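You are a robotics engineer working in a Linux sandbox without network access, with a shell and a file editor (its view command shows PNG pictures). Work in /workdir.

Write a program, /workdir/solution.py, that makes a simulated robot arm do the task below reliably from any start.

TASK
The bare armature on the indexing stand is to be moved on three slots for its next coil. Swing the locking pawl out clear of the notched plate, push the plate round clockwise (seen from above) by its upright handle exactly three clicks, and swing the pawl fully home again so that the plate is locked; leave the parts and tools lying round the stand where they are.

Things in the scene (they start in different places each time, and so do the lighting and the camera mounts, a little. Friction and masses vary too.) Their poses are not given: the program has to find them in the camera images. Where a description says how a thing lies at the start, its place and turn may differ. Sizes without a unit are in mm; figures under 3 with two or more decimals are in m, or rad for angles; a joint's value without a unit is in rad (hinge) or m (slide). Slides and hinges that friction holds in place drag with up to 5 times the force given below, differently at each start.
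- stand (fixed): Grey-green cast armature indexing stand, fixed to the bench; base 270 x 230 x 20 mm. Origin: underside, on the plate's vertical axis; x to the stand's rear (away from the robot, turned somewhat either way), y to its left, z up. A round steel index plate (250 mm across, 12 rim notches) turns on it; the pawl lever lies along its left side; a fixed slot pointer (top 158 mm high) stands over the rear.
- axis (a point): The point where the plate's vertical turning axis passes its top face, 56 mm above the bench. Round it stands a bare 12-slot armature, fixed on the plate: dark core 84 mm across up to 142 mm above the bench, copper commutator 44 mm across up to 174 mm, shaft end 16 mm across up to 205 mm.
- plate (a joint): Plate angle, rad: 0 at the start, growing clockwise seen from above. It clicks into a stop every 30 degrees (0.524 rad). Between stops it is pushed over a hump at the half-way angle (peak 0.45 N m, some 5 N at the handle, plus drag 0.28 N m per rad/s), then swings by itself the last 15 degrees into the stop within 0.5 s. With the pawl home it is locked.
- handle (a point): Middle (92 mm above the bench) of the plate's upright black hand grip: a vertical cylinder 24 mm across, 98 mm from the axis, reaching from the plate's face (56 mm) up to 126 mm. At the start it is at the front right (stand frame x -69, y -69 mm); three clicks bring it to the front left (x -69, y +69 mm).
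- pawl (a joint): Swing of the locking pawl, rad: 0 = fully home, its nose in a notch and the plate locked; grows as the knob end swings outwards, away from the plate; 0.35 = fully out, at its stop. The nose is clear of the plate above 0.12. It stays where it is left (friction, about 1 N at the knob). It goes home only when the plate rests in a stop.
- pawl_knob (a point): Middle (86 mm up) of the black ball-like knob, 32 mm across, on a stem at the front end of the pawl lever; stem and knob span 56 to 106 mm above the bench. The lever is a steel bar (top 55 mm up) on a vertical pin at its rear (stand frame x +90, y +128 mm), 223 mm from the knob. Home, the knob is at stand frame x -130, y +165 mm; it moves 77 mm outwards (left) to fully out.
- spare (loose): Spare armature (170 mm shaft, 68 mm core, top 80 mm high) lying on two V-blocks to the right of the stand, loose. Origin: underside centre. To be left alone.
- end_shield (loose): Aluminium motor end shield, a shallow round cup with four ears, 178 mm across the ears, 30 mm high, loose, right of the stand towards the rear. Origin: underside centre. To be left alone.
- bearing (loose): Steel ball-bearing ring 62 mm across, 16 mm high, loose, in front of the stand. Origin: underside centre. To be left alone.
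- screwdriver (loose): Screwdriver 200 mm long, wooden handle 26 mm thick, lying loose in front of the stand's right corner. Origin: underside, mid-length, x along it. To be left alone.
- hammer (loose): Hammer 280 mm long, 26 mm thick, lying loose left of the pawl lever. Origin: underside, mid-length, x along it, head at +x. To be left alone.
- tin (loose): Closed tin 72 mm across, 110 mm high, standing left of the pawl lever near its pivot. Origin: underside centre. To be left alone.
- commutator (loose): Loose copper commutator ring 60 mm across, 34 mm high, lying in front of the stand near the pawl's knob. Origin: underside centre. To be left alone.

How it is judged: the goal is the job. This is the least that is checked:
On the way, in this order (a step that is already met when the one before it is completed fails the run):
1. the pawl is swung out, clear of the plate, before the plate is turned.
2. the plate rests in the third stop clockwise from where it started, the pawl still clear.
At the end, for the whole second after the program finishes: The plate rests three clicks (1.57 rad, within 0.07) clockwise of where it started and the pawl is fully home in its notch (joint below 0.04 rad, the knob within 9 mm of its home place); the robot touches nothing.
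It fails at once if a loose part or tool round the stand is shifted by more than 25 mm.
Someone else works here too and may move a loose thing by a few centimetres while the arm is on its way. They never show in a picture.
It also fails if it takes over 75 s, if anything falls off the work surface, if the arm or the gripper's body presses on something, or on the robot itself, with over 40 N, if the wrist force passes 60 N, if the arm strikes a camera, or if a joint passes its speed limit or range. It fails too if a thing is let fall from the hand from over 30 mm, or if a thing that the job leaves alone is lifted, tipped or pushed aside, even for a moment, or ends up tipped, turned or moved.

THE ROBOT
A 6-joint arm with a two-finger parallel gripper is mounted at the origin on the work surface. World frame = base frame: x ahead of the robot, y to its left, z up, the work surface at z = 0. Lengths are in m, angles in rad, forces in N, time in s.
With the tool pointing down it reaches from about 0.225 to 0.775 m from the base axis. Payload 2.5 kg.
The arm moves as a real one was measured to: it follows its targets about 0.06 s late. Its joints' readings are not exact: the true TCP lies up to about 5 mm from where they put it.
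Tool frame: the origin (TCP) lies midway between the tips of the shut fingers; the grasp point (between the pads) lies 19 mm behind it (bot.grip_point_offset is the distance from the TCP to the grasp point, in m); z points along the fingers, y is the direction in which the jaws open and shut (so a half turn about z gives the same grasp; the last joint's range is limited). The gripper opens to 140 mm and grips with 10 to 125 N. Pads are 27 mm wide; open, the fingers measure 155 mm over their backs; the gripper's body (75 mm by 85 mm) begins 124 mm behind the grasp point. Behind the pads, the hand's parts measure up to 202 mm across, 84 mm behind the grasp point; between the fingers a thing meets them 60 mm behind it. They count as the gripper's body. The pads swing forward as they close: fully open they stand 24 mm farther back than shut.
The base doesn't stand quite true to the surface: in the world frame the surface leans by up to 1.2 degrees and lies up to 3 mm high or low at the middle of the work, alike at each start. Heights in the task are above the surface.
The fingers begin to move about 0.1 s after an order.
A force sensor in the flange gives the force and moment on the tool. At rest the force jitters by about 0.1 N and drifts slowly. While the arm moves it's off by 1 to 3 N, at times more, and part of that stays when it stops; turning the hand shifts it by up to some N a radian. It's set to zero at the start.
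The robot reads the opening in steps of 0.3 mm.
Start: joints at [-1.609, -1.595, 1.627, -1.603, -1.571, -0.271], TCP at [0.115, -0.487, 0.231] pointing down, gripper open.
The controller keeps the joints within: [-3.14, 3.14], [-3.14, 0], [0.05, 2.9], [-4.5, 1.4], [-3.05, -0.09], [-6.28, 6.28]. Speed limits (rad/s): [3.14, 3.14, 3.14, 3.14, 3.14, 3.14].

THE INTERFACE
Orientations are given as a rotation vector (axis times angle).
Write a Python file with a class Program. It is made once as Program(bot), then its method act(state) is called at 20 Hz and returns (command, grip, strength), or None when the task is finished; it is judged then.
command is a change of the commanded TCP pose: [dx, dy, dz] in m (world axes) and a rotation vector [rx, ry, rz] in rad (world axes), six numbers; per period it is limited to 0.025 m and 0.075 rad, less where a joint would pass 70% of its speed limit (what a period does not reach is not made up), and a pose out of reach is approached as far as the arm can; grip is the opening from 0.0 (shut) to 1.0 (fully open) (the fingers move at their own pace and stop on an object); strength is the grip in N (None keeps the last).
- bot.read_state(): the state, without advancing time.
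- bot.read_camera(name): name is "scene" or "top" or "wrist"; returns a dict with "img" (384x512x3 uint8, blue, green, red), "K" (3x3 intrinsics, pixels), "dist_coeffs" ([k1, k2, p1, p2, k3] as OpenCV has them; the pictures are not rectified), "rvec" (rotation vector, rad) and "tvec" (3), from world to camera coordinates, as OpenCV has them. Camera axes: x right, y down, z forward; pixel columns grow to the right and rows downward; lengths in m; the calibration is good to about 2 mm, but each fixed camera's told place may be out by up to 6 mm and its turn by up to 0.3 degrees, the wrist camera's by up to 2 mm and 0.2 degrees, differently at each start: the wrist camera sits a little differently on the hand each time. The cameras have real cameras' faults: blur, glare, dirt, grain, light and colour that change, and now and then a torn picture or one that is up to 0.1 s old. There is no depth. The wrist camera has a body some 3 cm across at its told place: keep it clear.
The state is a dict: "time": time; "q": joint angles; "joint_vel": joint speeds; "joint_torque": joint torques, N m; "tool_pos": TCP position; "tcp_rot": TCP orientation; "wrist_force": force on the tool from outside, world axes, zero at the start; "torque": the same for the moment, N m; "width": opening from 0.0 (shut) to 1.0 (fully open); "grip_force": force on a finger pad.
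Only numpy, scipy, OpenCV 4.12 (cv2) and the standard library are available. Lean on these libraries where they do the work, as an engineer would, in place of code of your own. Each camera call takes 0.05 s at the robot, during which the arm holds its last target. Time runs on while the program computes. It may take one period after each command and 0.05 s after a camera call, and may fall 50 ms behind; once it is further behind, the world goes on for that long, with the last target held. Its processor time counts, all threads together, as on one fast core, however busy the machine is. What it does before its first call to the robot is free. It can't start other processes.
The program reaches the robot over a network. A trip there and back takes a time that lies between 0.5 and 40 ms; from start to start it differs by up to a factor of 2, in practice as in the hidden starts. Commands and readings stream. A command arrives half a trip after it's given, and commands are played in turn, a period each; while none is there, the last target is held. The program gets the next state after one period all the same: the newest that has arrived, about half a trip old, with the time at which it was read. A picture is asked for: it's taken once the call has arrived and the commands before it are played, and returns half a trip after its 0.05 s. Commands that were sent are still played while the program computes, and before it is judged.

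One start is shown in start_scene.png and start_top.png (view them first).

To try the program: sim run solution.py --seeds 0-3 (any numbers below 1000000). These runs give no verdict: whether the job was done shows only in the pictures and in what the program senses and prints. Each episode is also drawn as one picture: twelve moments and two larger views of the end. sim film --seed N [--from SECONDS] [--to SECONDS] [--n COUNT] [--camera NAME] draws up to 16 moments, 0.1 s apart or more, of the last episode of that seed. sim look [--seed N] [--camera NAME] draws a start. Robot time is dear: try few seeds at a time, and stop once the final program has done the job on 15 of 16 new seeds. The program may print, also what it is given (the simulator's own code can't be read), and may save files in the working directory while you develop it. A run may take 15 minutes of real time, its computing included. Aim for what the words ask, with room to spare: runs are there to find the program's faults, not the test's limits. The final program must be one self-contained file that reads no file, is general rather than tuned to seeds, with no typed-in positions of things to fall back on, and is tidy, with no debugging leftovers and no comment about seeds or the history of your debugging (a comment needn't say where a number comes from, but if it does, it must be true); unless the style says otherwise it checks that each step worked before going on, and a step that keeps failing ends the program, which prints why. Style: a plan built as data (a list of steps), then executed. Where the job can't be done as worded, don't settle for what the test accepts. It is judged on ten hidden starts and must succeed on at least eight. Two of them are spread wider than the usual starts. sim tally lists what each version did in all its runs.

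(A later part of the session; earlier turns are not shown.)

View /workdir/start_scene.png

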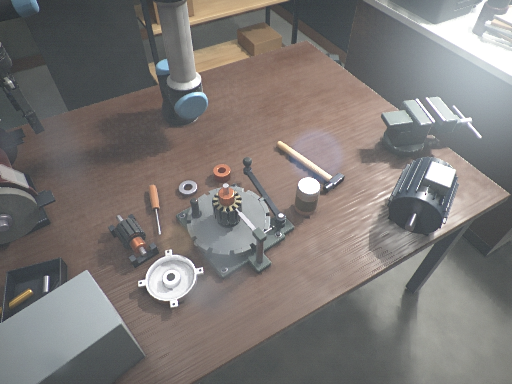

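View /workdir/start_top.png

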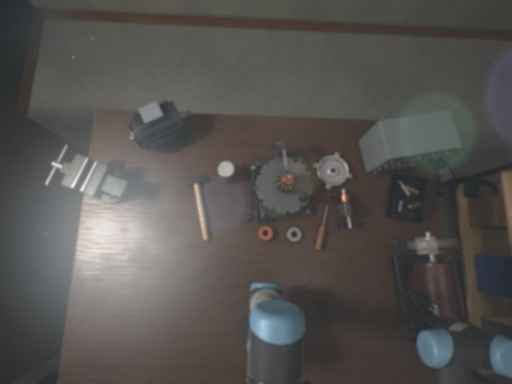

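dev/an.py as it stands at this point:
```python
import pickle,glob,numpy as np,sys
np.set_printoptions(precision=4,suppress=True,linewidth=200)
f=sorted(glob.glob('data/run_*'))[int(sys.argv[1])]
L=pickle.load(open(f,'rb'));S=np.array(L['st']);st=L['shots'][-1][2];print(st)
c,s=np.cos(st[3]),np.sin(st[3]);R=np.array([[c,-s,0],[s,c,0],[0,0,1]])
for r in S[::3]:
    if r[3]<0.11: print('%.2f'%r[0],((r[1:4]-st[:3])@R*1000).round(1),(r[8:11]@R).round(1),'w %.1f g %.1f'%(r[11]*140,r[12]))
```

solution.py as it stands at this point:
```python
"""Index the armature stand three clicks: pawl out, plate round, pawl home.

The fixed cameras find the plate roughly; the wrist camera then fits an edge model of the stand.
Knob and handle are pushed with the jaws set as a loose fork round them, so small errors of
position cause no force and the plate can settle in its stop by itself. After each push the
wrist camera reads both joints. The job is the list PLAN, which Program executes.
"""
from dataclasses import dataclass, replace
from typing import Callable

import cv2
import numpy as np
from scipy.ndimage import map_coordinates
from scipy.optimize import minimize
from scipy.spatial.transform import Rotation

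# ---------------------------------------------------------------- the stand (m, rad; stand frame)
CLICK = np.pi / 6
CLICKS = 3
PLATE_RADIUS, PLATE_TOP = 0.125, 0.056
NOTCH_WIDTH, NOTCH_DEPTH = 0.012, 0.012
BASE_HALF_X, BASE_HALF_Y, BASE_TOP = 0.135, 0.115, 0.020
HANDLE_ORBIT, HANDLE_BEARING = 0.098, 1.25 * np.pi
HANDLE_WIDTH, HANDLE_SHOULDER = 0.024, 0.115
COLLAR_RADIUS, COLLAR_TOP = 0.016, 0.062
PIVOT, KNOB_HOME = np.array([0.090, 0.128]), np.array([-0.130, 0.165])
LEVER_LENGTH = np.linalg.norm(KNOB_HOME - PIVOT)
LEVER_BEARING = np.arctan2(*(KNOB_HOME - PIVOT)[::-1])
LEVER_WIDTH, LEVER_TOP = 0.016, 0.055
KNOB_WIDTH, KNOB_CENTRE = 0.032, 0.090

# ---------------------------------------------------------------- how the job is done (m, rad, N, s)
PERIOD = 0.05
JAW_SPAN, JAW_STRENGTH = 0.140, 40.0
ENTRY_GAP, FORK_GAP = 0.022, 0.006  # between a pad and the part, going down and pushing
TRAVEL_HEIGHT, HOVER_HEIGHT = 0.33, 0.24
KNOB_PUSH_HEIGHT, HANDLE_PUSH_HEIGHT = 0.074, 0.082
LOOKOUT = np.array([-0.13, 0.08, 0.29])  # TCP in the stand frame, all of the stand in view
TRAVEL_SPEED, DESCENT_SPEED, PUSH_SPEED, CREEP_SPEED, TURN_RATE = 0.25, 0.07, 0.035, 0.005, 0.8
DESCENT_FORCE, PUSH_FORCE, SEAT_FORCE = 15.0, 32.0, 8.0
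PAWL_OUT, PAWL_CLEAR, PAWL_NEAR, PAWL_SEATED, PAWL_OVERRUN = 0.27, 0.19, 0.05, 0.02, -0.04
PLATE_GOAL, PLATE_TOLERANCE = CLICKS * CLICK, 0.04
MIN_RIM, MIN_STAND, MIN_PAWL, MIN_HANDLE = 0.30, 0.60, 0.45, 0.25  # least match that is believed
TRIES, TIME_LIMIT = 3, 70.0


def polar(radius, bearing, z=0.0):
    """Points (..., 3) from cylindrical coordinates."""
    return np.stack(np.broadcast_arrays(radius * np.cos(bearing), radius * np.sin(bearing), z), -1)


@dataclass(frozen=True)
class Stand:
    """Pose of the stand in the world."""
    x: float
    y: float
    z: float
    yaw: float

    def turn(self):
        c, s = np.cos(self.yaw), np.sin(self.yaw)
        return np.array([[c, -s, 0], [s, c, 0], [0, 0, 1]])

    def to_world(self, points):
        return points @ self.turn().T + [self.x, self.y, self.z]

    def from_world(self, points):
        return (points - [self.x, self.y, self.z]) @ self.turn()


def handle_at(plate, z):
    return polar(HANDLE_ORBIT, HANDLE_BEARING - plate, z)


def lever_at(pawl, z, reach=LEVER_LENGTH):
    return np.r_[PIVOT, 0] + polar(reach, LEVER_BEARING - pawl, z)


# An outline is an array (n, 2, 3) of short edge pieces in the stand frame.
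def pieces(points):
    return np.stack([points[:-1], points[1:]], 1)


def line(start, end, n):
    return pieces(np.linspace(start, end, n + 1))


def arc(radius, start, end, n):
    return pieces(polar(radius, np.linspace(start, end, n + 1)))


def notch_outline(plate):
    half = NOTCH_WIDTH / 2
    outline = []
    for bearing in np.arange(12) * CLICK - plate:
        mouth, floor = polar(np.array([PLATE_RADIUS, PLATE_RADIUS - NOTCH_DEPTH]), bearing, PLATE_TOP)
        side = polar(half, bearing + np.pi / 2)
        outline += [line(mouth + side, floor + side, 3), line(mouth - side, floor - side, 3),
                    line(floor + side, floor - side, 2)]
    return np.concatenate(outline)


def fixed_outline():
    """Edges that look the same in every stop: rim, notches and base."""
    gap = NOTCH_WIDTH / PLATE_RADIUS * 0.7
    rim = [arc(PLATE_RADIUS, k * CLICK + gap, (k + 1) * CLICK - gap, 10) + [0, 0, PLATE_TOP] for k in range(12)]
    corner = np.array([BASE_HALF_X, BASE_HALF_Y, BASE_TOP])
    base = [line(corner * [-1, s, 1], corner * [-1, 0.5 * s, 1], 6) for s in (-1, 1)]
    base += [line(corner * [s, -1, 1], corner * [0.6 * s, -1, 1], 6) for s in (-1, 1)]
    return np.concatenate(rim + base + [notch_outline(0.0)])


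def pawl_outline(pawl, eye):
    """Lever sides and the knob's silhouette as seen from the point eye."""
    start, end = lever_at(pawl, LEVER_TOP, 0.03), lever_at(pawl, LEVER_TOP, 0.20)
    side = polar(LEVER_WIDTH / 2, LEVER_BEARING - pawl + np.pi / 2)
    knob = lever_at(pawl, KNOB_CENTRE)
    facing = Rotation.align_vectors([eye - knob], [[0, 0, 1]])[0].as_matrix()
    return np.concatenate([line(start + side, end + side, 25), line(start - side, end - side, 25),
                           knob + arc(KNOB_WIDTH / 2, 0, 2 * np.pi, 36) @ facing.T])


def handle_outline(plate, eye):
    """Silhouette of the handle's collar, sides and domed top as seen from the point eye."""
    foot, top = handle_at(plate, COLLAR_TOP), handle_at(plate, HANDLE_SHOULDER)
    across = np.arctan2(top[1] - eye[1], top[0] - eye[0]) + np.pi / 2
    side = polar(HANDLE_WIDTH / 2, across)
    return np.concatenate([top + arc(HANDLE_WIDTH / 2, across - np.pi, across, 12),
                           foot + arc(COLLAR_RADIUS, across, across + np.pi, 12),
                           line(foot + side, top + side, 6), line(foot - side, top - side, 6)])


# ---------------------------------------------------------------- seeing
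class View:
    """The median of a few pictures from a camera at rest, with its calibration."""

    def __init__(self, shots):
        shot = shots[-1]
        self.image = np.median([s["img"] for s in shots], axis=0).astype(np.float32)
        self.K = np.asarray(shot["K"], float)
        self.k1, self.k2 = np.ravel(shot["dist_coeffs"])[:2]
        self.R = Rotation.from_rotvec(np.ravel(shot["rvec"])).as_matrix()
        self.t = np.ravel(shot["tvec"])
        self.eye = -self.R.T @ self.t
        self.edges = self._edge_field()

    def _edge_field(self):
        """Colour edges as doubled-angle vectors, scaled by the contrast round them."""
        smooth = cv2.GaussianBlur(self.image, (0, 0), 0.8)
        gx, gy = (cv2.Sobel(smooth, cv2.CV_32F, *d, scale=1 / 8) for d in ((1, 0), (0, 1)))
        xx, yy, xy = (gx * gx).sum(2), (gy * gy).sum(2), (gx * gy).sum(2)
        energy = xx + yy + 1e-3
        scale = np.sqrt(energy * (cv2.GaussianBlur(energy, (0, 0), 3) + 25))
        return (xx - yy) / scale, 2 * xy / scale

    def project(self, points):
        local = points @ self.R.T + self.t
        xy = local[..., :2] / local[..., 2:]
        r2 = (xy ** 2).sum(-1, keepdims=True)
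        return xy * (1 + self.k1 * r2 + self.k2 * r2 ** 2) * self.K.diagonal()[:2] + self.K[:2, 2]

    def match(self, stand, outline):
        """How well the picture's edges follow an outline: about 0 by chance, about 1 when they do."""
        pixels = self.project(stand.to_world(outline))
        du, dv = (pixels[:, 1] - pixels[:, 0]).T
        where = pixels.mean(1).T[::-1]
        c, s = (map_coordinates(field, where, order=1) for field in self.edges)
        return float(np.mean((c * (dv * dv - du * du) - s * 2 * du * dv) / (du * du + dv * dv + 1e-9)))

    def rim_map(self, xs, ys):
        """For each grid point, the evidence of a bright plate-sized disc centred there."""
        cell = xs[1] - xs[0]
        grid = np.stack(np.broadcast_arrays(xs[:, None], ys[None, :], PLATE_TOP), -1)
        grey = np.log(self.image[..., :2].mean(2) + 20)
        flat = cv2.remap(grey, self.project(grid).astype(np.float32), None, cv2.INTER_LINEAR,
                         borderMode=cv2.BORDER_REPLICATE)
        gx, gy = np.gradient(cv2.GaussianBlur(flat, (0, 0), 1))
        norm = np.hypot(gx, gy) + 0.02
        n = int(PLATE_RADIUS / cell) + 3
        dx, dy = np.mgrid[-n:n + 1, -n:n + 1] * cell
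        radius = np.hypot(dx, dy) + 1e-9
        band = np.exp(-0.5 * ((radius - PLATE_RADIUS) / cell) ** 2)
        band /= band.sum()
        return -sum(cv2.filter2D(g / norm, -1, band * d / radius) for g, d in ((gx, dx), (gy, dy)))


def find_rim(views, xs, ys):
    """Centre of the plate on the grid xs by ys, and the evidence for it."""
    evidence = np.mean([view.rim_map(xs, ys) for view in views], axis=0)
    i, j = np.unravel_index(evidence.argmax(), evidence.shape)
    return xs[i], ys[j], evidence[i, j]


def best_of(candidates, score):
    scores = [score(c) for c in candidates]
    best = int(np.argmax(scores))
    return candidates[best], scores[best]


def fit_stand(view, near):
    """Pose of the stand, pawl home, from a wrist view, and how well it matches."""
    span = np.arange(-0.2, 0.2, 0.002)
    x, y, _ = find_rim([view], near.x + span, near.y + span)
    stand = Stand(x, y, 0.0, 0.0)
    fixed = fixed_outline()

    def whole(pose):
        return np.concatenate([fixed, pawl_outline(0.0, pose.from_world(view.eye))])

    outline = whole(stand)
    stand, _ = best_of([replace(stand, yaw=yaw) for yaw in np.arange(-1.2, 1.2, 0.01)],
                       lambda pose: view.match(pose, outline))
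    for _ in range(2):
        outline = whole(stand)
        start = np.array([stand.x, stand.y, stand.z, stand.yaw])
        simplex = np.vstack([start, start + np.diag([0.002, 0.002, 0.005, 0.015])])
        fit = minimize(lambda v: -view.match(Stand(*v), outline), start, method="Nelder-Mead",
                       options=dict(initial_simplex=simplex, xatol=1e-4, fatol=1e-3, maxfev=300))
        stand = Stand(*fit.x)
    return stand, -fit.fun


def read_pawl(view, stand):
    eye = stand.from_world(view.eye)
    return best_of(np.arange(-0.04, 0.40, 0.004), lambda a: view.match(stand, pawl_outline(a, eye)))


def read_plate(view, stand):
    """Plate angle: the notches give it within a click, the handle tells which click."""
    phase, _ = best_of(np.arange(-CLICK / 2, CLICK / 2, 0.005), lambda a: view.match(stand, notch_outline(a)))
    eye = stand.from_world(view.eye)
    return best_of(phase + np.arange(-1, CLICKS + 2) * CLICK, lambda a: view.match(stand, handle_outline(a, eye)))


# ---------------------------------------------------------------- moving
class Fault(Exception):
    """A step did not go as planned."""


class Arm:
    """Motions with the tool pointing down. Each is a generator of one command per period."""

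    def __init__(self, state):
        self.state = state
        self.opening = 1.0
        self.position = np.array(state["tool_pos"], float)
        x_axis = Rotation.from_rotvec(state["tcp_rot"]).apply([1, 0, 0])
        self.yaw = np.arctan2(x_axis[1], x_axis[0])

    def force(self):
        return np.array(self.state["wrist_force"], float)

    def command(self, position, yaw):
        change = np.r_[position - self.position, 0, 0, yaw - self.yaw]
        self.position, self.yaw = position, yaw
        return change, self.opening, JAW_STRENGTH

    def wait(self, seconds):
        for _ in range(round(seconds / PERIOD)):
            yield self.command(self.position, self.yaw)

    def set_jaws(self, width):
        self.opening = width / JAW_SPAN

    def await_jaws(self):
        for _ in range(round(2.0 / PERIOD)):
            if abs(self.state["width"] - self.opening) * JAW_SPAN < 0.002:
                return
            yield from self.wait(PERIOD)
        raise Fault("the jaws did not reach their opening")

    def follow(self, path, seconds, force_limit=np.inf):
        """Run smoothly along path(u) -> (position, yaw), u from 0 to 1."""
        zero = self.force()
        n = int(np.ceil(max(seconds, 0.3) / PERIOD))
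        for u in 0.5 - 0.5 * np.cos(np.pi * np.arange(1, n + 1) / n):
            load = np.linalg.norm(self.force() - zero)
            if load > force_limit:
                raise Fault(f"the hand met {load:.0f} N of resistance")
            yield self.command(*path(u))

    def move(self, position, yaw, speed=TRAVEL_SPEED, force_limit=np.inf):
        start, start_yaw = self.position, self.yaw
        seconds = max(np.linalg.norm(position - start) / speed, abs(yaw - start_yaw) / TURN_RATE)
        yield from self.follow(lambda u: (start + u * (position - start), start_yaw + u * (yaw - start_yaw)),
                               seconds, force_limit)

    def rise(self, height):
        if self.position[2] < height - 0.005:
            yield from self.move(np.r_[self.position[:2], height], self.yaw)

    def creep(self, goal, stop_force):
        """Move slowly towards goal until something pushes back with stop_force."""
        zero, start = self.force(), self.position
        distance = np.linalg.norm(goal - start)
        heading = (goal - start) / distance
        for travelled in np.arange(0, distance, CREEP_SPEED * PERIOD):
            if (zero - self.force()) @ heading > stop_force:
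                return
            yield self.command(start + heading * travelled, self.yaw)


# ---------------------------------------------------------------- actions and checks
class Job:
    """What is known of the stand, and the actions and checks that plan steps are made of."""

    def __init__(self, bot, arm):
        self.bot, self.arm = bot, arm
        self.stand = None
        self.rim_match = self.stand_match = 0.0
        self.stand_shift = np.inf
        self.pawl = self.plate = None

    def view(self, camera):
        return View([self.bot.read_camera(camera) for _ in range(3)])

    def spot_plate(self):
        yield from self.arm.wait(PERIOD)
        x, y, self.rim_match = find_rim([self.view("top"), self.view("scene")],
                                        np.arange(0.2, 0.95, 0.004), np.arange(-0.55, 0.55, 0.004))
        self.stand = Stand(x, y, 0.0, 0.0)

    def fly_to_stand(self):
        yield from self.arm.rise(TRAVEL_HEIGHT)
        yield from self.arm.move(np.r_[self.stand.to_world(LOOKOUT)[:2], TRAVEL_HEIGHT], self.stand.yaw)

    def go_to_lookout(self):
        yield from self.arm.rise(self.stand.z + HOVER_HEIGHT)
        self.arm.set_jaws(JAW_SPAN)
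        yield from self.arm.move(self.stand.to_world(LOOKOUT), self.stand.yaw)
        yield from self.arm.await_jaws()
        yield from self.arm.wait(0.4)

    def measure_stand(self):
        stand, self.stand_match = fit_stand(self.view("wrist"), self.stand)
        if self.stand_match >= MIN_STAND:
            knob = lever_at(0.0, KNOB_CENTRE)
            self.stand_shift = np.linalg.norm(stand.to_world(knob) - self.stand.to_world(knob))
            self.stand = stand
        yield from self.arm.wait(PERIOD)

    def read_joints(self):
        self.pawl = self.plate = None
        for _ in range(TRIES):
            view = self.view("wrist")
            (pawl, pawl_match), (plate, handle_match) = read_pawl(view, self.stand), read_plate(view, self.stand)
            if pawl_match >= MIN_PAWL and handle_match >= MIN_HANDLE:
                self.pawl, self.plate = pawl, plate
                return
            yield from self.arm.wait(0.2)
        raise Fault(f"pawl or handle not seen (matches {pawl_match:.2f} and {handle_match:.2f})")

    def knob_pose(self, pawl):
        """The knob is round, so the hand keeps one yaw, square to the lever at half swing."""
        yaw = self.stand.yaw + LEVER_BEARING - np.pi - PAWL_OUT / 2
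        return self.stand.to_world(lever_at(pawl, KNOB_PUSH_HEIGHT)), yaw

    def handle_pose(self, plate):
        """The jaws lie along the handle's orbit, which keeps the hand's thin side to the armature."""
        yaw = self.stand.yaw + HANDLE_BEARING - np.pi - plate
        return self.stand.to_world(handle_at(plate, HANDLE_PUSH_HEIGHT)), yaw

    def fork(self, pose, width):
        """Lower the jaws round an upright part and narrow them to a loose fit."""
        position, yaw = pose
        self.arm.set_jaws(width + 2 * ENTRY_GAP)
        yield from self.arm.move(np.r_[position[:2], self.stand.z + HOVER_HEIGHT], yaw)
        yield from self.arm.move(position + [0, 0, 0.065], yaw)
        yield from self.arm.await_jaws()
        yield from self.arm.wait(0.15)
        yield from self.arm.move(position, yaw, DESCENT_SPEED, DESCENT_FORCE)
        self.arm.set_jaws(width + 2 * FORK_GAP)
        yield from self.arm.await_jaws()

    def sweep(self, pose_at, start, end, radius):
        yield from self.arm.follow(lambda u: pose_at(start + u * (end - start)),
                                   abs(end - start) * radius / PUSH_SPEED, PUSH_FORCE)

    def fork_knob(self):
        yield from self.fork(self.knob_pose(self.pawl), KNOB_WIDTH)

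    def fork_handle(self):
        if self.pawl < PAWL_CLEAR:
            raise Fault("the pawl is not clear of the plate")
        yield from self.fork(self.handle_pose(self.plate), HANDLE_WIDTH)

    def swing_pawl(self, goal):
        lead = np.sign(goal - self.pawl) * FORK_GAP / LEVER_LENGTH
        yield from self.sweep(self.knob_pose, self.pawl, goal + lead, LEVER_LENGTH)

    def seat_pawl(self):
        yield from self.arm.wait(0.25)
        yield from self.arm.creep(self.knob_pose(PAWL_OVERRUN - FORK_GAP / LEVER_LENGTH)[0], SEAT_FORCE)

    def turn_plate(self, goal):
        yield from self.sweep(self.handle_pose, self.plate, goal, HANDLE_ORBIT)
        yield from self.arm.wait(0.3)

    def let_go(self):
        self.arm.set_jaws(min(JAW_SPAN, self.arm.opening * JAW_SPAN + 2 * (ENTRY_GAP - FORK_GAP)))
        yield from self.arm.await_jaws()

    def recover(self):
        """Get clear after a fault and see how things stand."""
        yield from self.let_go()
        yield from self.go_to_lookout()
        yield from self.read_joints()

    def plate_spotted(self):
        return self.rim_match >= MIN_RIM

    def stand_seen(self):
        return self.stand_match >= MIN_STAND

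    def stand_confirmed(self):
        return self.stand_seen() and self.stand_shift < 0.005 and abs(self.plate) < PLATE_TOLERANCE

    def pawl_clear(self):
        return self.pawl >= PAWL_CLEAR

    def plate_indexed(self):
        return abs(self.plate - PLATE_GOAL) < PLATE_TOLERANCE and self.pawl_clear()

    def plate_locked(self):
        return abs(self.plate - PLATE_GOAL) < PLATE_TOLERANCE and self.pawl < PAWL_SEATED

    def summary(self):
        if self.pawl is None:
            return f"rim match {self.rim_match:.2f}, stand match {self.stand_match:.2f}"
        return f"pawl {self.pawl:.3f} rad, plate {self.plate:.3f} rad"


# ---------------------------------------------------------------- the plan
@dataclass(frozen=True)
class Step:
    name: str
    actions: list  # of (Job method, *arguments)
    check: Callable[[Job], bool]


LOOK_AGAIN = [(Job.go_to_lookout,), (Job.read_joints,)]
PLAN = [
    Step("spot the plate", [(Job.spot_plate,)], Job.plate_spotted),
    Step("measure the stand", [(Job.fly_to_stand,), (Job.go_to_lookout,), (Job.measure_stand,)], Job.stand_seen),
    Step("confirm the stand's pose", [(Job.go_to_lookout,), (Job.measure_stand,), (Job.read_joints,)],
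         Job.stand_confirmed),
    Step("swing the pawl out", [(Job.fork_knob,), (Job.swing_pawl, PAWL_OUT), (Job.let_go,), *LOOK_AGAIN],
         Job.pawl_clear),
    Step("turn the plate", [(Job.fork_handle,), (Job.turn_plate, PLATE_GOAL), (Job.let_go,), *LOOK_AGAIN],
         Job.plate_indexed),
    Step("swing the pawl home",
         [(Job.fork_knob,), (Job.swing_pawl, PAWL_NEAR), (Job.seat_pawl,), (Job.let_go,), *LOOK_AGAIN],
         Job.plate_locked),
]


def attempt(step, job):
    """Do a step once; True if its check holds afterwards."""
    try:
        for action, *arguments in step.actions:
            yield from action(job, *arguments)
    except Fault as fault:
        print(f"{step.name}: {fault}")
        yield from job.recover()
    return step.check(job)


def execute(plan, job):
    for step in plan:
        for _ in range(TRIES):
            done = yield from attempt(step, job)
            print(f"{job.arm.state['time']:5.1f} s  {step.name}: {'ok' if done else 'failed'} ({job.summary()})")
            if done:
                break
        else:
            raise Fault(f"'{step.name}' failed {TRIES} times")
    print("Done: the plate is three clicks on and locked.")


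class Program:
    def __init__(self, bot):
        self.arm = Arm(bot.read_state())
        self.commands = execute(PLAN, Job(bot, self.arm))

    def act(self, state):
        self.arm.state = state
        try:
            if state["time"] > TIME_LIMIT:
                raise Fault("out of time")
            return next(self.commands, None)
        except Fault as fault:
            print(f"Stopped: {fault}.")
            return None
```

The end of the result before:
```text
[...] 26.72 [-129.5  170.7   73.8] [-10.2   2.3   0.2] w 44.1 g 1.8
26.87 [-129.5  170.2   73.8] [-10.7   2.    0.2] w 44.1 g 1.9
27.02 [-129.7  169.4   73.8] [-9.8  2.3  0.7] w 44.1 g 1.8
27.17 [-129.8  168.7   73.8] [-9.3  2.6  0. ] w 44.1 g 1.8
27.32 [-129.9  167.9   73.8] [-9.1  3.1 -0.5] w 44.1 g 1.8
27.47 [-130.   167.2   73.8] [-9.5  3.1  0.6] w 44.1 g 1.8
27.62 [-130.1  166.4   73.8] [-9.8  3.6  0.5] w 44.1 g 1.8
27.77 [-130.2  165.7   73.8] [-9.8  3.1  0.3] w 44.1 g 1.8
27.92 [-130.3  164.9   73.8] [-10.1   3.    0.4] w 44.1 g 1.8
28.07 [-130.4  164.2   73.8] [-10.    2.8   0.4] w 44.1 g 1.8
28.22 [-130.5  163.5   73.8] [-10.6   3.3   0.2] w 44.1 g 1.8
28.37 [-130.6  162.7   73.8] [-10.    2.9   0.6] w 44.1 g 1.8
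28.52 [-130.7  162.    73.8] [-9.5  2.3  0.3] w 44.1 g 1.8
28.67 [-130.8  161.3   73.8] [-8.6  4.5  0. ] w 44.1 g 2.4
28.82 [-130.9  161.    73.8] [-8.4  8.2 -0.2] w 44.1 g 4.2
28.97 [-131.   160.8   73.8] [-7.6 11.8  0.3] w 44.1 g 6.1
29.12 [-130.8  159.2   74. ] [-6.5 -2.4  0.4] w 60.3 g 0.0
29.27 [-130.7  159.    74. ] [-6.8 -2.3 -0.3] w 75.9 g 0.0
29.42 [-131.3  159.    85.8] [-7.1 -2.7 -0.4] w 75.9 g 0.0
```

```bash
cd /workdir; python3 - <<'E'
s=open('solution.py').read()
def rep(a,b):
    global s
    assert s.count(a)==1,a
    s=s.replace(a,b)
rep("ENTRY_GAP, FORK_GAP = 0.022, 0.006  # between a pad and the part, going down and pushing\n",
    "FORK_GAP = 0.016  # between each pad and the part: room for the plate to swing ahead into a stop\nRELEASE_GAP = 0.008  # what each pad draws back before the hand rises\n")
rep("TRAVEL_SPEED, DESCENT_SPEED, PUSH_SPEED, CREEP_SPEED, TURN_RATE = 0.25, 0.07, 0.035, 0.005, 0.8","TRAVEL_SPEED, DESCENT_SPEED, PUSH_SPEED, CREEP_SPEED, TURN_RATE = 0.18, 0.06, 0.03, 0.005, 0.55")
rep("= 0.27, 0.19, 0.05, 0.02, -0.04","= 0.27, 0.19, 0.055, 0.02, -0.06")
rep("KNOB_PUSH_HEIGHT, HANDLE_PUSH_HEIGHT = 0.074, 0.082","KNOB_PUSH_HEIGHT, HANDLE_PUSH_HEIGHT = 0.074, 0.082\nGUARDED_DESCENT = 0.065  # the last stretch down, slow and watched by the force sensor")
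rep("position + [0, 0, 0.065]","position + [0, 0, GUARDED_DESCENT]")
rep('''"""Lower the jaws round an upright part and narrow them to a loose fit."""''','''"""Lower the jaws round an upright part without touching it."""''')
rep("width + 2 * ENTRY_GAP)","width + 2 * FORK_GAP)")
rep('''DESCENT_FORCE)
        self.arm.set_jaws(width + 2 * FORK_GAP)
        yield from self.arm.await_jaws()
''','''DESCENT_FORCE)
''')
rep("2 * (ENTRY_GAP - FORK_GAP)","2 * RELEASE_GAP")
rep('''        yield from self.sweep(self.handle_pose, self.plate, goal, HANDLE_ORBIT)
        yield from self.arm.wait(0.3)
''','''        """Push the handle to a third of a click short of the goal; it swings in from there."""
        lead = np.sign(goal - self.plate) * (FORK_GAP / HANDLE_ORBIT - CLICK / 4)
        yield from self.sweep(self.handle_pose, self.plate, goal + lead, HANDLE_ORBIT)
        yield from self.arm.wait(0.5)
'''.replace("a third","a quarter"))
rep('''        self.position = np.array(state["tool_pos"], float)
        x_axis = Rotation.from_rotvec(state["tcp_rot"])''','''        self.adopt_pose()

    def adopt_pose(self):
        """Take the measured pose as the commanded one; right only at rest and touching nothing."""
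        self.position = np.array(self.state["tool_pos"], float)
        x_axis = Rotation.from_rotvec(self.state["tcp_rot"])''')
rep('''        yield from self.arm.wait(0.4)
''','''        yield from self.arm.wait(0.4)
        self.arm.adopt_pose()
''')
rep('''        self.state = state
        self.opening = 1.0
''','''        self.state = state
        self.opening = 1.0
        self.position = self.yaw = None
''')
open('solution.py','w').write(s)
E
cat solution.py dev/logger.txt > dev/logged.py; sim run dev/logged.py --seeds 4-7
cat > dev/marg.py <<'E'
import sys;sys.path.insert(0,'.')
from solution import *
import pickle,glob
np.set_printoptions(precision=2,suppress=True,linewidth=200)
for f in sorted(glob.glob('data/run_*')):
    L=pickle.load(open(f,'rb'));print(f)
    for c,sh,st in L['shots'][4:]:
        v=View(sh);s=Stand(*st);eye=s.from_world(v.eye)
        a,m=read_pawl(v,s);oth=max(v.match(s,pawl_outline(b,eye)) for b in np.arange(-.04,.4,.004) if abs(b-a)>.03)
        print('  pawl %.3f %.2f next %.2f'%(a,m,oth),'handle',np.array([v.match(s,handle_outline(k*CLICK,eye)) for k in range(-1,5)]))
E
python3 dev/marg.py; python3 dev/an.py -1
```

```text
seed 4: ran (38.93 s, 0.48 s of it while the program computed)
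  peaks (forces smoothed over 0.04 s; joint_speed as a share of its limit): {'wrist_N': 12.18, 'joint_speed': 0.41}
  printed:
      0.0 s  spot the plate: ok (rim match 0.64, stand match 0.00)
      5.6 s  measure the stand: ok (rim match 0.64, stand match 1.20)
      6.8 s  confirm the stand's pose: ok (pawl -0.000 rad, plate -0.002 rad)
     14.6 s  swing the pawl out: ok (pawl 0.252 rad, plate -0.002 rad)
     27.1 s  turn the plate: ok (pawl 0.252 rad, plate 1.569 rad)
     37.2 s  swing the pawl home: ok (pawl -0.000 rad, plate 1.569 rad)
    Done: the plate is three clicks on and locked.
seed 5: ran (39.58 s, 0.47 s of it while the program computed)
  peaks (forces smoothed over 0.04 s; joint_speed as a share of its limit): {'wrist_N': 11.71, 'joint_speed': 0.4}
  printed:
      0.0 s  spot the plate: ok (rim match 0.66, stand match 0.00)
      6.4 s  measure the stand: ok (rim match 0.66, stand match 1.22)
      7.5 s  confirm the stand's pose: ok (pawl -0.000 rad, plate -0.002 rad)
     15.4 s  swing the pawl out: ok (pawl 0.252 rad, plate -0.002 rad)
     27.8 s  turn the plate: ok (pawl 0.252 rad, plate 1.569 rad)
     37.9 s  swing the pawl home: ok (pawl -0.004 rad, plate 1.569 rad)
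    Done: the plate is three clicks on and locked.
seed 6: ran (38.63 s, 0.42 s of it while the program computed)
  peaks (forces smoothed over 0.04 s; joint_speed as a share of its limit): {'wrist_N': 16.44, 'joint_speed': 0.44}
  printed:
      0.0 s  spot the plate: ok (rim match 0.61, stand match 0.00)
      5.7 s  measure the stand: ok (rim match 0.61, stand match 1.17)
      6.8 s  confirm the stand's pose: ok (pawl -0.000 rad, plate -0.002 rad)
     14.6 s  swing the pawl out: ok (pawl 0.244 rad, plate -0.002 rad)
     27.0 s  turn the plate: ok (pawl 0.244 rad, plate 1.569 rad)
     37.0 s  swing the pawl home: ok (pawl -0.000 rad, plate 1.569 rad)
    Done: the plate is three clicks on and locked.
seed 7: ran (38.75 s, 0.37 s of it while the program computed)
  peaks (forces smoothed over 0.04 s; joint_speed as a share of its limit): {'wrist_N': 17.11, 'joint_speed': 0.35}
  printed:
      0.0 s  spot the plate: ok (rim match 0.64, stand match 0.00)
      5.6 s  measure the stand: ok (rim match 0.64, stand match 1.19)
      7.0 s  confirm the stand's pose: ok (pawl -0.000 rad, plate -0.002 rad)
     14.8 s  swing the pawl out: ok (pawl 0.248 rad, plate -0.002 rad)
     27.1 s  turn the plate: ok (pawl 0.248 rad, plate 1.569 rad)
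     37.1 s  swing the pawl home: ok (pawl -0.000 rad, plate 1.569 rad)
    Done: the plate is three clicks on and locked.
seed 4 drawn, picture: /workdir/pics/film_16_4.png
seed 5 drawn, picture: /workdir/pics/film_16_5.png
seed 6 drawn, picture: /workdir/pics/film_16_6.png
seed 7 drawn, picture: /workdir/pics/film_16_7.png
4 run
data/run_1799219395573.pkl
  pawl -0.000 1.26 next 0.51 handle [-0.01  0.84  0.05 -0.    0.01 -0.01]
  pawl 0.244 1.27 next 0.52 handle [ 0.01  0.85  0.05 -0.01  0.   -0.01]
  pawl 0.244 1.27 next 0.53 handle [ 0.01  0.26  0.05  0.    0.65 -0.  ]
  pawl -0.000 1.26 next 0.52 handle [ 0.05  0.25  0.06  0.01  0.68 -0.  ]
data/run_1799219395602.pkl
  pawl -0.000 1.15 next 0.56 handle [ 0.    0.42  0.1  -0.04  0.01 -0.05]
  pawl 0.248 1.19 next 0.49 handle [ 0.    0.41  0.04  0.   -0.03 -0.03]
  pawl 0.248 1.19 next 0.49 handle [ 0.02  0.29  0.13 -0.03  0.81 -0.01]
  pawl -0.000 1.16 next 0.54 handle [ 0.02  0.28  0.17  0.01  0.8  -0.01]
data/run_1799219551407.pkl
  pawl -0.000 1.12 next 0.65 handle [ 0.02  0.92  0.02  0.   -0.01  0.02]
  pawl 0.248 1.14 next 0.71 handle [ 0.02  0.89  0.03 -0.01 -0.02  0.01]
  pawl 0.248 1.14 next 0.71 handle [-0.    0.39  0.04 -0.02  0.69  0.03]
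  pawl -0.000 1.12 next 0.66 handle [-0.    0.39  0.04 -0.02  0.68  0.02]
data/run_1799219551683.pkl
  pawl -0.000 1.06 next 0.53 handle [-0.05  0.56  0.18 -0.06 -0.01  0.  ]
  pawl 0.252 1.13 next 0.63 handle [-0.06  0.57  0.18 -0.05 -0.   -0.  ]
  pawl 0.252 1.15 next 0.64 handle [-0.11  0.3   0.22  0.24  0.81 -0.06]
  pawl -0.004 1.06 next 0.44 handle [-0.11  0.31  0.22  0.26  0.79 -0.04]
data/run_1799219552428.pkl
  pawl -0.000 1.16 next 0.68 handle [ 0.06  0.8   0.1  -0.   -0.03 -0.01]
  pawl 0.252 1.17 next 0.61 handle [ 0.07  0.84  0.1   0.   -0.05 -0.08]
  pawl 0.252 1.17 next 0.60 handle [ 0.09  0.24  0.08  0.08  0.72 -0.02]
  pawl -0.000 1.14 next 0.67 handle [ 0.1   0.25  0.08  0.07  0.73 -0.03]
data/run_1799219552778.pkl
  pawl -0.000 1.01 next 0.44 handle [ 0.1   0.78  0.11  0.05 -0.02 -0.01]
  pawl 0.244 1.04 next 0.43 handle [ 0.11  0.82  0.1   0.03  0.03 -0.09]
  pawl 0.244 1.03 next 0.45 handle [ 0.    0.24  0.06  0.01  0.88 -0.02]
  pawl -0.000 1.03 next 0.46 handle [ 0.01  0.21  0.09  0.03  0.87 -0.03]
(np.float64(0.5772297026742832), np.float64(-0.013150892000730628), np.float64(0.0015396905524025415), np.float64(-0.004254357814944227))
9.18 [-130.   165.    96.4] [-4.7 -1.4  0.2] w 64.1 g 0.0
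9.32 [-130.1  165.    84.5] [-3.6 -0.9 -0.4] w 64.1 g 0.0
9.47 [-130.1  165.    76.6] [-4.9 -0.4 -0.1] w 64.1 g 0.0
9.62 [-130.1  165.    74. ] [-3.8 -0.6  0.8] w 64.1 g 0.0
9.78 [-129.9  165.8   74. ] [-3.9 -0.4  0.6] w 64.1 g 0.0
9.93 [-129.5  167.7   74. ] [-5.3  0.1  0.2] w 64.1 g 0.0
10.07 [-128.9  170.9   74. ] [-4.7  0.7  1. ] w 64.1 g 0.0
10.22 [-128.   175.1   74. ] [-4.7 -1.3  0.9] w 64.1 g 0.0
10.38 [-126.9  180.2   74. ] [-5.2 -1.  -0. ] w 64.1 g 0.0
10.53 [-125.6  185.6   73.9] [-7.3 -4.6  1.6] w 64.1 g 2.5
10.68 [-124.3  192.    73.7] [-11.5  -5.1   2.2] w 64.1 g 2.7
10.82 [-122.4  198.6   73.5] [-10.9  -4.6   0.1] w 64.1 g 2.7
10.97 [-120.1  205.2   73.5] [-11.9  -4.7  -0.4] w 64.1 g 2.6
11.12 [-117.6  211.7   73.4] [-11.   -4.3   0. ] w 64.1 g 2.5
11.28 [-115.   217.7   73.5] [-11.2  -4.5   0.6] w 64.1 g 2.4
11.43 [-112.5  223.1   73.5] [-11.3  -3.7  -0.2] w 64.1 g 2.3
11.57 [-110.3  227.7   73.5] [-9.8 -4.5 -0.9] w 64.1 g 2.3
11.72 [-108.4  231.4   73.5] [-9.7 -3.1  0.3] w 64.1 g 2.2
11.88 [-106.9  234.1   73.5] [-10.7  -3.5  -0.3] w 64.1 g 2.2
12.03 [-106.   235.7   73.5] [-10.8  -2.8  -0.5] w 64.1 g 2.2
12.18 [-105.7  236.3   73.5] [-10.8  -3.8  -0.4] w 64.1 g 2.2
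12.32 [-104.9  236.6   74. ] [-4.6 -1.4  0.3] w 80.0 g 0.0
12.47 [-105.1  236.5   75.9] [-4.8 -0.7 -0.7] w 80.0 g 0.0
12.62 [-105.2  236.5   93.3] [-3.6 -2.  -1.3] w 80.0 g 0.0
17.89 [-69.2 -69.4 100.1] [-4.4 -4.7  1. ] w 55.9 g 0.0
18.04 [-69.2 -69.4  89.4] [-5.7 -4.8 -0.2] w 55.9 g 0.0
18.19 [-69.2 -69.4  83.1] [-5.6 -3.9  0.9] w 55.9 g 0.0
18.34 [-69.3 -69.3  81.9] [-6.4 -4.5  1.1] w 55.9 g 0.0
18.49 [-69.6 -69.   82. ] [-6.  -4.2  0.8] w 55.9 g 0.0
18.64 [-70.5 -68.1  82. ] [-6.3 -4.3  0.3] w 55.9 g 0.0
18.79 [-71.7 -66.8  82. ] [-6.1 -4.4  1.1] w 55.9 g 0.0
18.94 [-73.3 -65.   82. ] [-6.6 -3.5  0.8] w 55.9 g 0.0
19.09 [-75.3 -62.7  82. ] [-5.9 -3.5  0.1] w 55.9 g 0.0
19.24 [-77.5 -59.9  82. ] [-5.7 -4.3 -0.4] w 55.9 g 0.0
19.39 [-80.  -56.6  82. ] [-5.8 -4.2  0.2] w 55.9 g 0.0
19.54 [-82.4 -52.9  82.1] [-3.3 -6.  -1.2] w 55.9 g 1.2
19.69 [-85.  -48.8  82. ] [-3.5 -5.9 -1.6] w 55.9 g 1.8
19.84 [-87.6 -44.2  81.9] [-2.3 -7.5 -5.1] w 55.9 g 2.7
19.99 [-90.2 -39.   81.9] [-4.2 -7.7 -4.3] w 55.9 g 2.9
20.14 [-92.7 -33.2  81.8] [-5.6 -6.2 -2.1] w 55.9 g 1.9
20.29 [-94.4 -26.5  82. ] [-6.2 -3.5  1.1] w 55.9 g 0.0
20.44 [-95.9 -19.9  82. ] [-4.8 -1.5  0.7] w 55.9 g 0.0
20.59 [-97.1 -13.2  82. ] [-5.2 -1.9  0.7] w 55.9 g 0.0
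20.74 [-97.8  -6.2  82. ] [-5.  -2.3  0.3] w 55.9 g 0.0
20.89 [-98.    0.4  82. ] [-4.8 -5.9 -2.2] w 55.9 g 2.1
21.04 [-97.8   7.2  81.9] [-5.2 -9.3 -4.5] w 55.9 g 3.0
21.19 [-97.2  14.2  81.7] [-7.1 -6.5 -4.7] w 55.9 g 2.5
21.34 [-95.9  21.4  81.8] [-5.9 -1.   0.4] w 55.9 g 0.4
21.49 [-93.9  28.1  82. ] [-5.  -0.5  0.6] w 55.9 g 0.0
21.64 [-91.8  34.3  82. ] [-3.8 -0.6  0.7] w 55.9 g 0.0
21.79 [-89.4  40.   82. ] [-3.7 -0.3 -0. ] w 55.9 g 0.0
21.94 [-86.9  45.2  82. ] [-4.  -1.3  0.3] w 55.9 g 1.2
22.09 [-84.4  49.7  81.9] [-6.6 -3.8 -0.7] w 55.9 g 2.4
22.24 [-81.8  53.9  81.8] [-7.3 -4.9  0.1] w 55.9 g 2.9
22.39 [-79.2  57.9  81.7] [-7.1 -4.  -2. ] w 55.9 g 2.5
22.54 [-76.7  61.5  81.7] [-7.4 -0.7 -1.1] w 55.9 g 1.6
22.69 [-74.   64.5  81.8] [-3.4  1.5 -1.1] w 55.9 g 0.2
22.84 [-71.7  66.8  82. ] [-2.8  1.2  0.3] w 55.9 g 0.0
22.99 [-69.9  68.7  82. ] [-3.3  1.   0.9] w 55.9 g 0.0
23.14 [-68.6  70.   82. ] [-3.1 -0.2 -0.8] w 55.9 g 0.0
23.29 [-67.6  70.9  82. ] [-2.9 -0.5 -0.1] w 55.9 g 0.0
23.44 [-67.1  71.4  82. ] [-3.1 -0.3  0.3] w 55.9 g 0.0
23.59 [-67.   71.5  82. ] [-3.1 -0.2  0.6] w 55.9 g 0.0
23.74 [-67.   71.5  82. ] [-3.  -0.1  0.2] w 55.9 g 0.0
23.89 [-67.   71.5  82. ] [-2.8 -0.4  0.1] w 55.9 g 0.0
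24.04 [-67.   71.5  82. ] [-3.2 -0.5  0.2] w 55.9 g 0.0
24.19 [-67.   71.5  82. ] [-3.  -0.3  0.5] w 72.1 g 0.0
24.34 [-67.3  71.5  84.1] [-2.3 -0.  -0. ] w 72.1 g 0.0
24.49 [-67.3  71.5 102.4] [-2.2  0.5 -1.3] w 72.1 g 0.0
29.62 [-114.5  217.1  100.9] [-3.6 -0.9 -0.7] w 64.1 g 0.0
29.77 [-114.6  217.1   88.2] [-5.4 -1.2  0.3] w 64.1 g 0.0
29.93 [-114.6  217.    78.7] [-5.8  0.4  0.1] w 64.1 g 0.0
30.07 [-114.7  217.    74.2] [-4.6 -0.1 -0.4] w 64.1 g 0.0
30.23 [-114.7  216.6   74. ] [-4.9 -0.2  0.2] w 64.1 g 0.0
30.38 [-115.6  214.7   74. ] [-4.9 -1.8  0.1] w 64.1 g 0.0
30.52 [-116.9  211.4   74. ] [-5.2 -0.7  0.4] w 64.1 g 0.0
30.68 [-118.7  206.8   74. ] [-4.4  0.2  0.1] w 64.1 g 0.0
30.82 [-120.9  201.8   73.9] [-5.4  6.  -0.7] w 64.1 g 2.5
30.98 [-123.3  195.8   73.9] [-8.3  6.8  1.1] w 64.1 g 2.7
31.12 [-125.4  189.    73.9] [-8.5  5.9 -0.1] w 64.1 g 2.6
31.27 [-127.1  182.3   73.9] [-7.8  5.8  0.4] w 64.1 g 2.5
31.43 [-128.5  176.1   73.9] [-8.1  5.7  0.2] w 64.1 g 2.4
31.57 [-129.6  170.6   73.8] [-8.6  4.8 -0.1] w 64.1 g 2.3
31.73 [-130.4  166.3   73.8] [-8.4  5.6  0.5] w 64.1 g 2.3
31.88 [-130.8  163.5   73.8] [-7.9  5.4  0.6] w 64.1 g 2.2
32.02 [-131.   162.2   73.8] [-8.2  5.5  0.4] w 64.1 g 2.2
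32.17 [-131.1  162.1   73.8] [-8.6  5.8  0.8] w 64.1 g 2.2
32.33 [-131.1  162.1   73.8] [-8.3  5.6  1. ] w 64.1 g 2.2
32.48 [-131.1  161.6   73.8] [-7.9  5.8  0.7] w 64.1 g 2.2
32.62 [-131.2  160.8   73.8] [-8.5  6.   0.9] w 64.1 g 2.2
32.77 [-131.3  160.1   73.8] [-7.6  5.5  0.9] w 64.1 g 2.2
32.92 [-131.3  159.3   73.8] [-7.4  6.6  0.5] w 64.1 g 2.2
33.08 [-131.4  158.5   73.8] [-7.5  5.3  0.4] w 64.1 g 2.2
33.23 [-131.5  157.8   73.8] [-8.   5.6  0.3] w 64.1 g 2.2
33.38 [-131.5  157.1   73.8] [-7.8  5.1  0.8] w 64.1 g 2.2
33.52 [-131.6  156.3   73.8] [-6.7  4.9  1.3] w 64.1 g 2.2
33.67 [-131.7  155.6   73.8] [-8.2  5.2  0.7] w 64.1 g 2.2
33.83 [-131.7  154.8   73.8] [-7.8  4.9  1.8] w 64.1 g 2.1
33.98 [-131.8  154.1   73.8] [-7.4  5.3  1.9] w 64.1 g 2.1
34.12 [-131.9  153.3   73.8] [-6.7  5.1  1.3] w 64.1 g 2.1
34.27 [-131.9  152.6   73.8] [-6.6  5.1  0.9] w 64.1 g 2.1
34.42 [-132.   151.8   73.8] [-6.4  5.8  1. ] w 64.1 g 2.1
34.58 [-132.1  151.3   73.8] [-6.7  8.4  0.7] w 64.1 g 3.5
34.73 [-132.2  151.    73.8] [-6.6 12.3 -0.4] w 64.1 g 5.4
34.88 [-132.2  150.8   73.8] [-6.3 16.2 -1.9] w 64.1 g 7.4
35.02 [-132.   149.    73.9] [-4.6 -1.4  0.8] w 77.8 g 0.0
35.17 [-131.9  148.6   74.3] [-4.2  0.   0. ] w 80.0 g 0.0
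35.33 [-132.1  148.6   85.5] [-3.9  0.7 -0.8] w 80.0 g 0.0
```

```bash
cd /workdir; python3 - <<'E'
s=open('solution.py').read()
def rep(a,b):
    global s
    assert s.count(a)==1,a
    s=s.replace(a,b)
rep('''    def swing_pawl(self, goal):
        lead = np.sign(goal - self.pawl) * FORK_GAP / LEVER_LENGTH
''','''    def feel_handle(self):
        """Pinch the handle once, to be sure that it is between the jaws."""
        self.arm.set_jaws(HANDLE_WIDTH / 2)
        yield from self.arm.wait(0.7)
        width = self.arm.state["width"] * JAW_SPAN
        self.arm.set_jaws(HANDLE_WIDTH + 2 * FORK_GAP)
        yield from self.arm.await_jaws()
        if abs(width - HANDLE_WIDTH) > HANDLE_WIDTH / 4:
            raise Fault(f"the jaws closed to {width * 1000:.0f} mm, which is not the handle")

    def swing_pawl(self, goal, direction):
        lead = direction * FORK_GAP / LEVER_LENGTH
''')
rep("PLATE_GOAL, PLATE_TOLERANCE","OUTWARDS, INWARDS = 1, -1\nPLATE_GOAL, PLATE_TOLERANCE")
a=s.index("PLAN = [");b=s.index("def attempt")
s=s[:a]+'''PLAN = [
    Step("spot the plate",
         [(Job.spot_plate,)],
         Job.plate_spotted),
    Step("measure the stand",
         [(Job.fly_to_stand,), (Job.go_to_lookout,), (Job.measure_stand,)],
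         Job.stand_seen),
    Step("confirm the stand's pose",
         [(Job.go_to_lookout,), (Job.measure_stand,), (Job.read_joints,)],
         Job.stand_confirmed),
    Step("swing the pawl out",
         [(Job.fork_knob,), (Job.swing_pawl, PAWL_OUT, OUTWARDS), *LET_GO_AND_LOOK],
         Job.pawl_clear),
    Step("turn the plate",
         [(Job.fork_handle,), (Job.feel_handle,), (Job.turn_plate, PLATE_GOAL), *LET_GO_AND_LOOK],
         Job.plate_indexed),
    Step("swing the pawl home",
         [(Job.fork_knob,), (Job.swing_pawl, PAWL_NEAR, INWARDS), (Job.seat_pawl,), *LET_GO_AND_LOOK],
         Job.plate_locked),
]


def perform(actions, job):
    for action, *arguments in actions:
        yield from action(job, *arguments)


'''+s[b:]
rep("LOOK_AGAIN = [(Job.go_to_lookout,)","LET_GO_AND_LOOK = [(Job.let_go,), (Job.go_to_lookout,)")
rep('''        for action, *arguments in step.actions:
            yield from action(job, *arguments)
''','''        yield from perform(step.actions, job)
''')
rep("yield from job.recover()","yield from perform(LET_GO_AND_LOOK, job)")
a=s.index("    def recover(");b=s.index("    def plate_spotted")
s=s[:a]+s[b:]
open('solution.py','w').write(s)
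E
cat solution.py - > dev/inject.py <<'E'

_n={'t':0,'s':0}
def _turn(job,goal):
    _n['t']+=1
    yield from Job.turn_plate(job,goal-(CLICK if _n['t']==1 else 0))
def _seat(job):
    _n['s']+=1
    if _n['s']>1: yield from Job.seat_pawl(job)
def _feel(job):
    w=[]
    for c in Job.feel_handle(job):
        w.append(round(job.arm.state['width']*140)); yield c
    print(w)
PLAN[4].actions[1]=(_feel,);PLAN[4].actions[2]=(_turn,PLATE_GOAL);PLAN[5].actions[2]=(_seat,)
E
sim run dev/inject.py --seeds 2
```

```text
seed 2: ran (50.9 s, 0.56 s of it while the program computed)
  peaks (forces smoothed over 0.04 s; joint_speed as a share of its limit): {'wrist_N': 13.99, 'joint_speed': 0.42}
  printed:
      0.0 s  spot the plate: ok (rim match 0.65, stand match 0.00)
      5.5 s  measure the stand: ok (rim match 0.65, stand match 1.14)
      6.6 s  confirm the stand's pose: ok (pawl -0.000 rad, plate -0.002 rad)
     14.4 s  swing the pawl out: ok (pawl 0.244 rad, plate -0.002 rad)
    [56, 56, 56, 54, 42, 30, 22, 22, 22, 22, 22, 22, 22, 22, 22, 22, 22, 25, 37, 49]
     25.1 s  turn the plate: failed (pawl 0.244 rad, plate 1.045 rad)
    [56, 56, 56, 54, 42, 30, 22, 22, 22, 22, 22, 22, 22, 22, 22, 22, 22, 25, 36, 49]
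     34.2 s  turn the plate: ok (pawl 0.244 rad, plate 1.569 rad)
     41.3 s  swing the pawl home: failed (pawl 0.040 rad, plate 1.569 rad)
     49.3 s  swing the pawl home: ok (pawl -0.000 rad, plate 1.569 rad)
    Done: the plate is three clicks on and locked.
seed 2 drawn, picture: /workdir/pics/film_17_2.png
1 run
```

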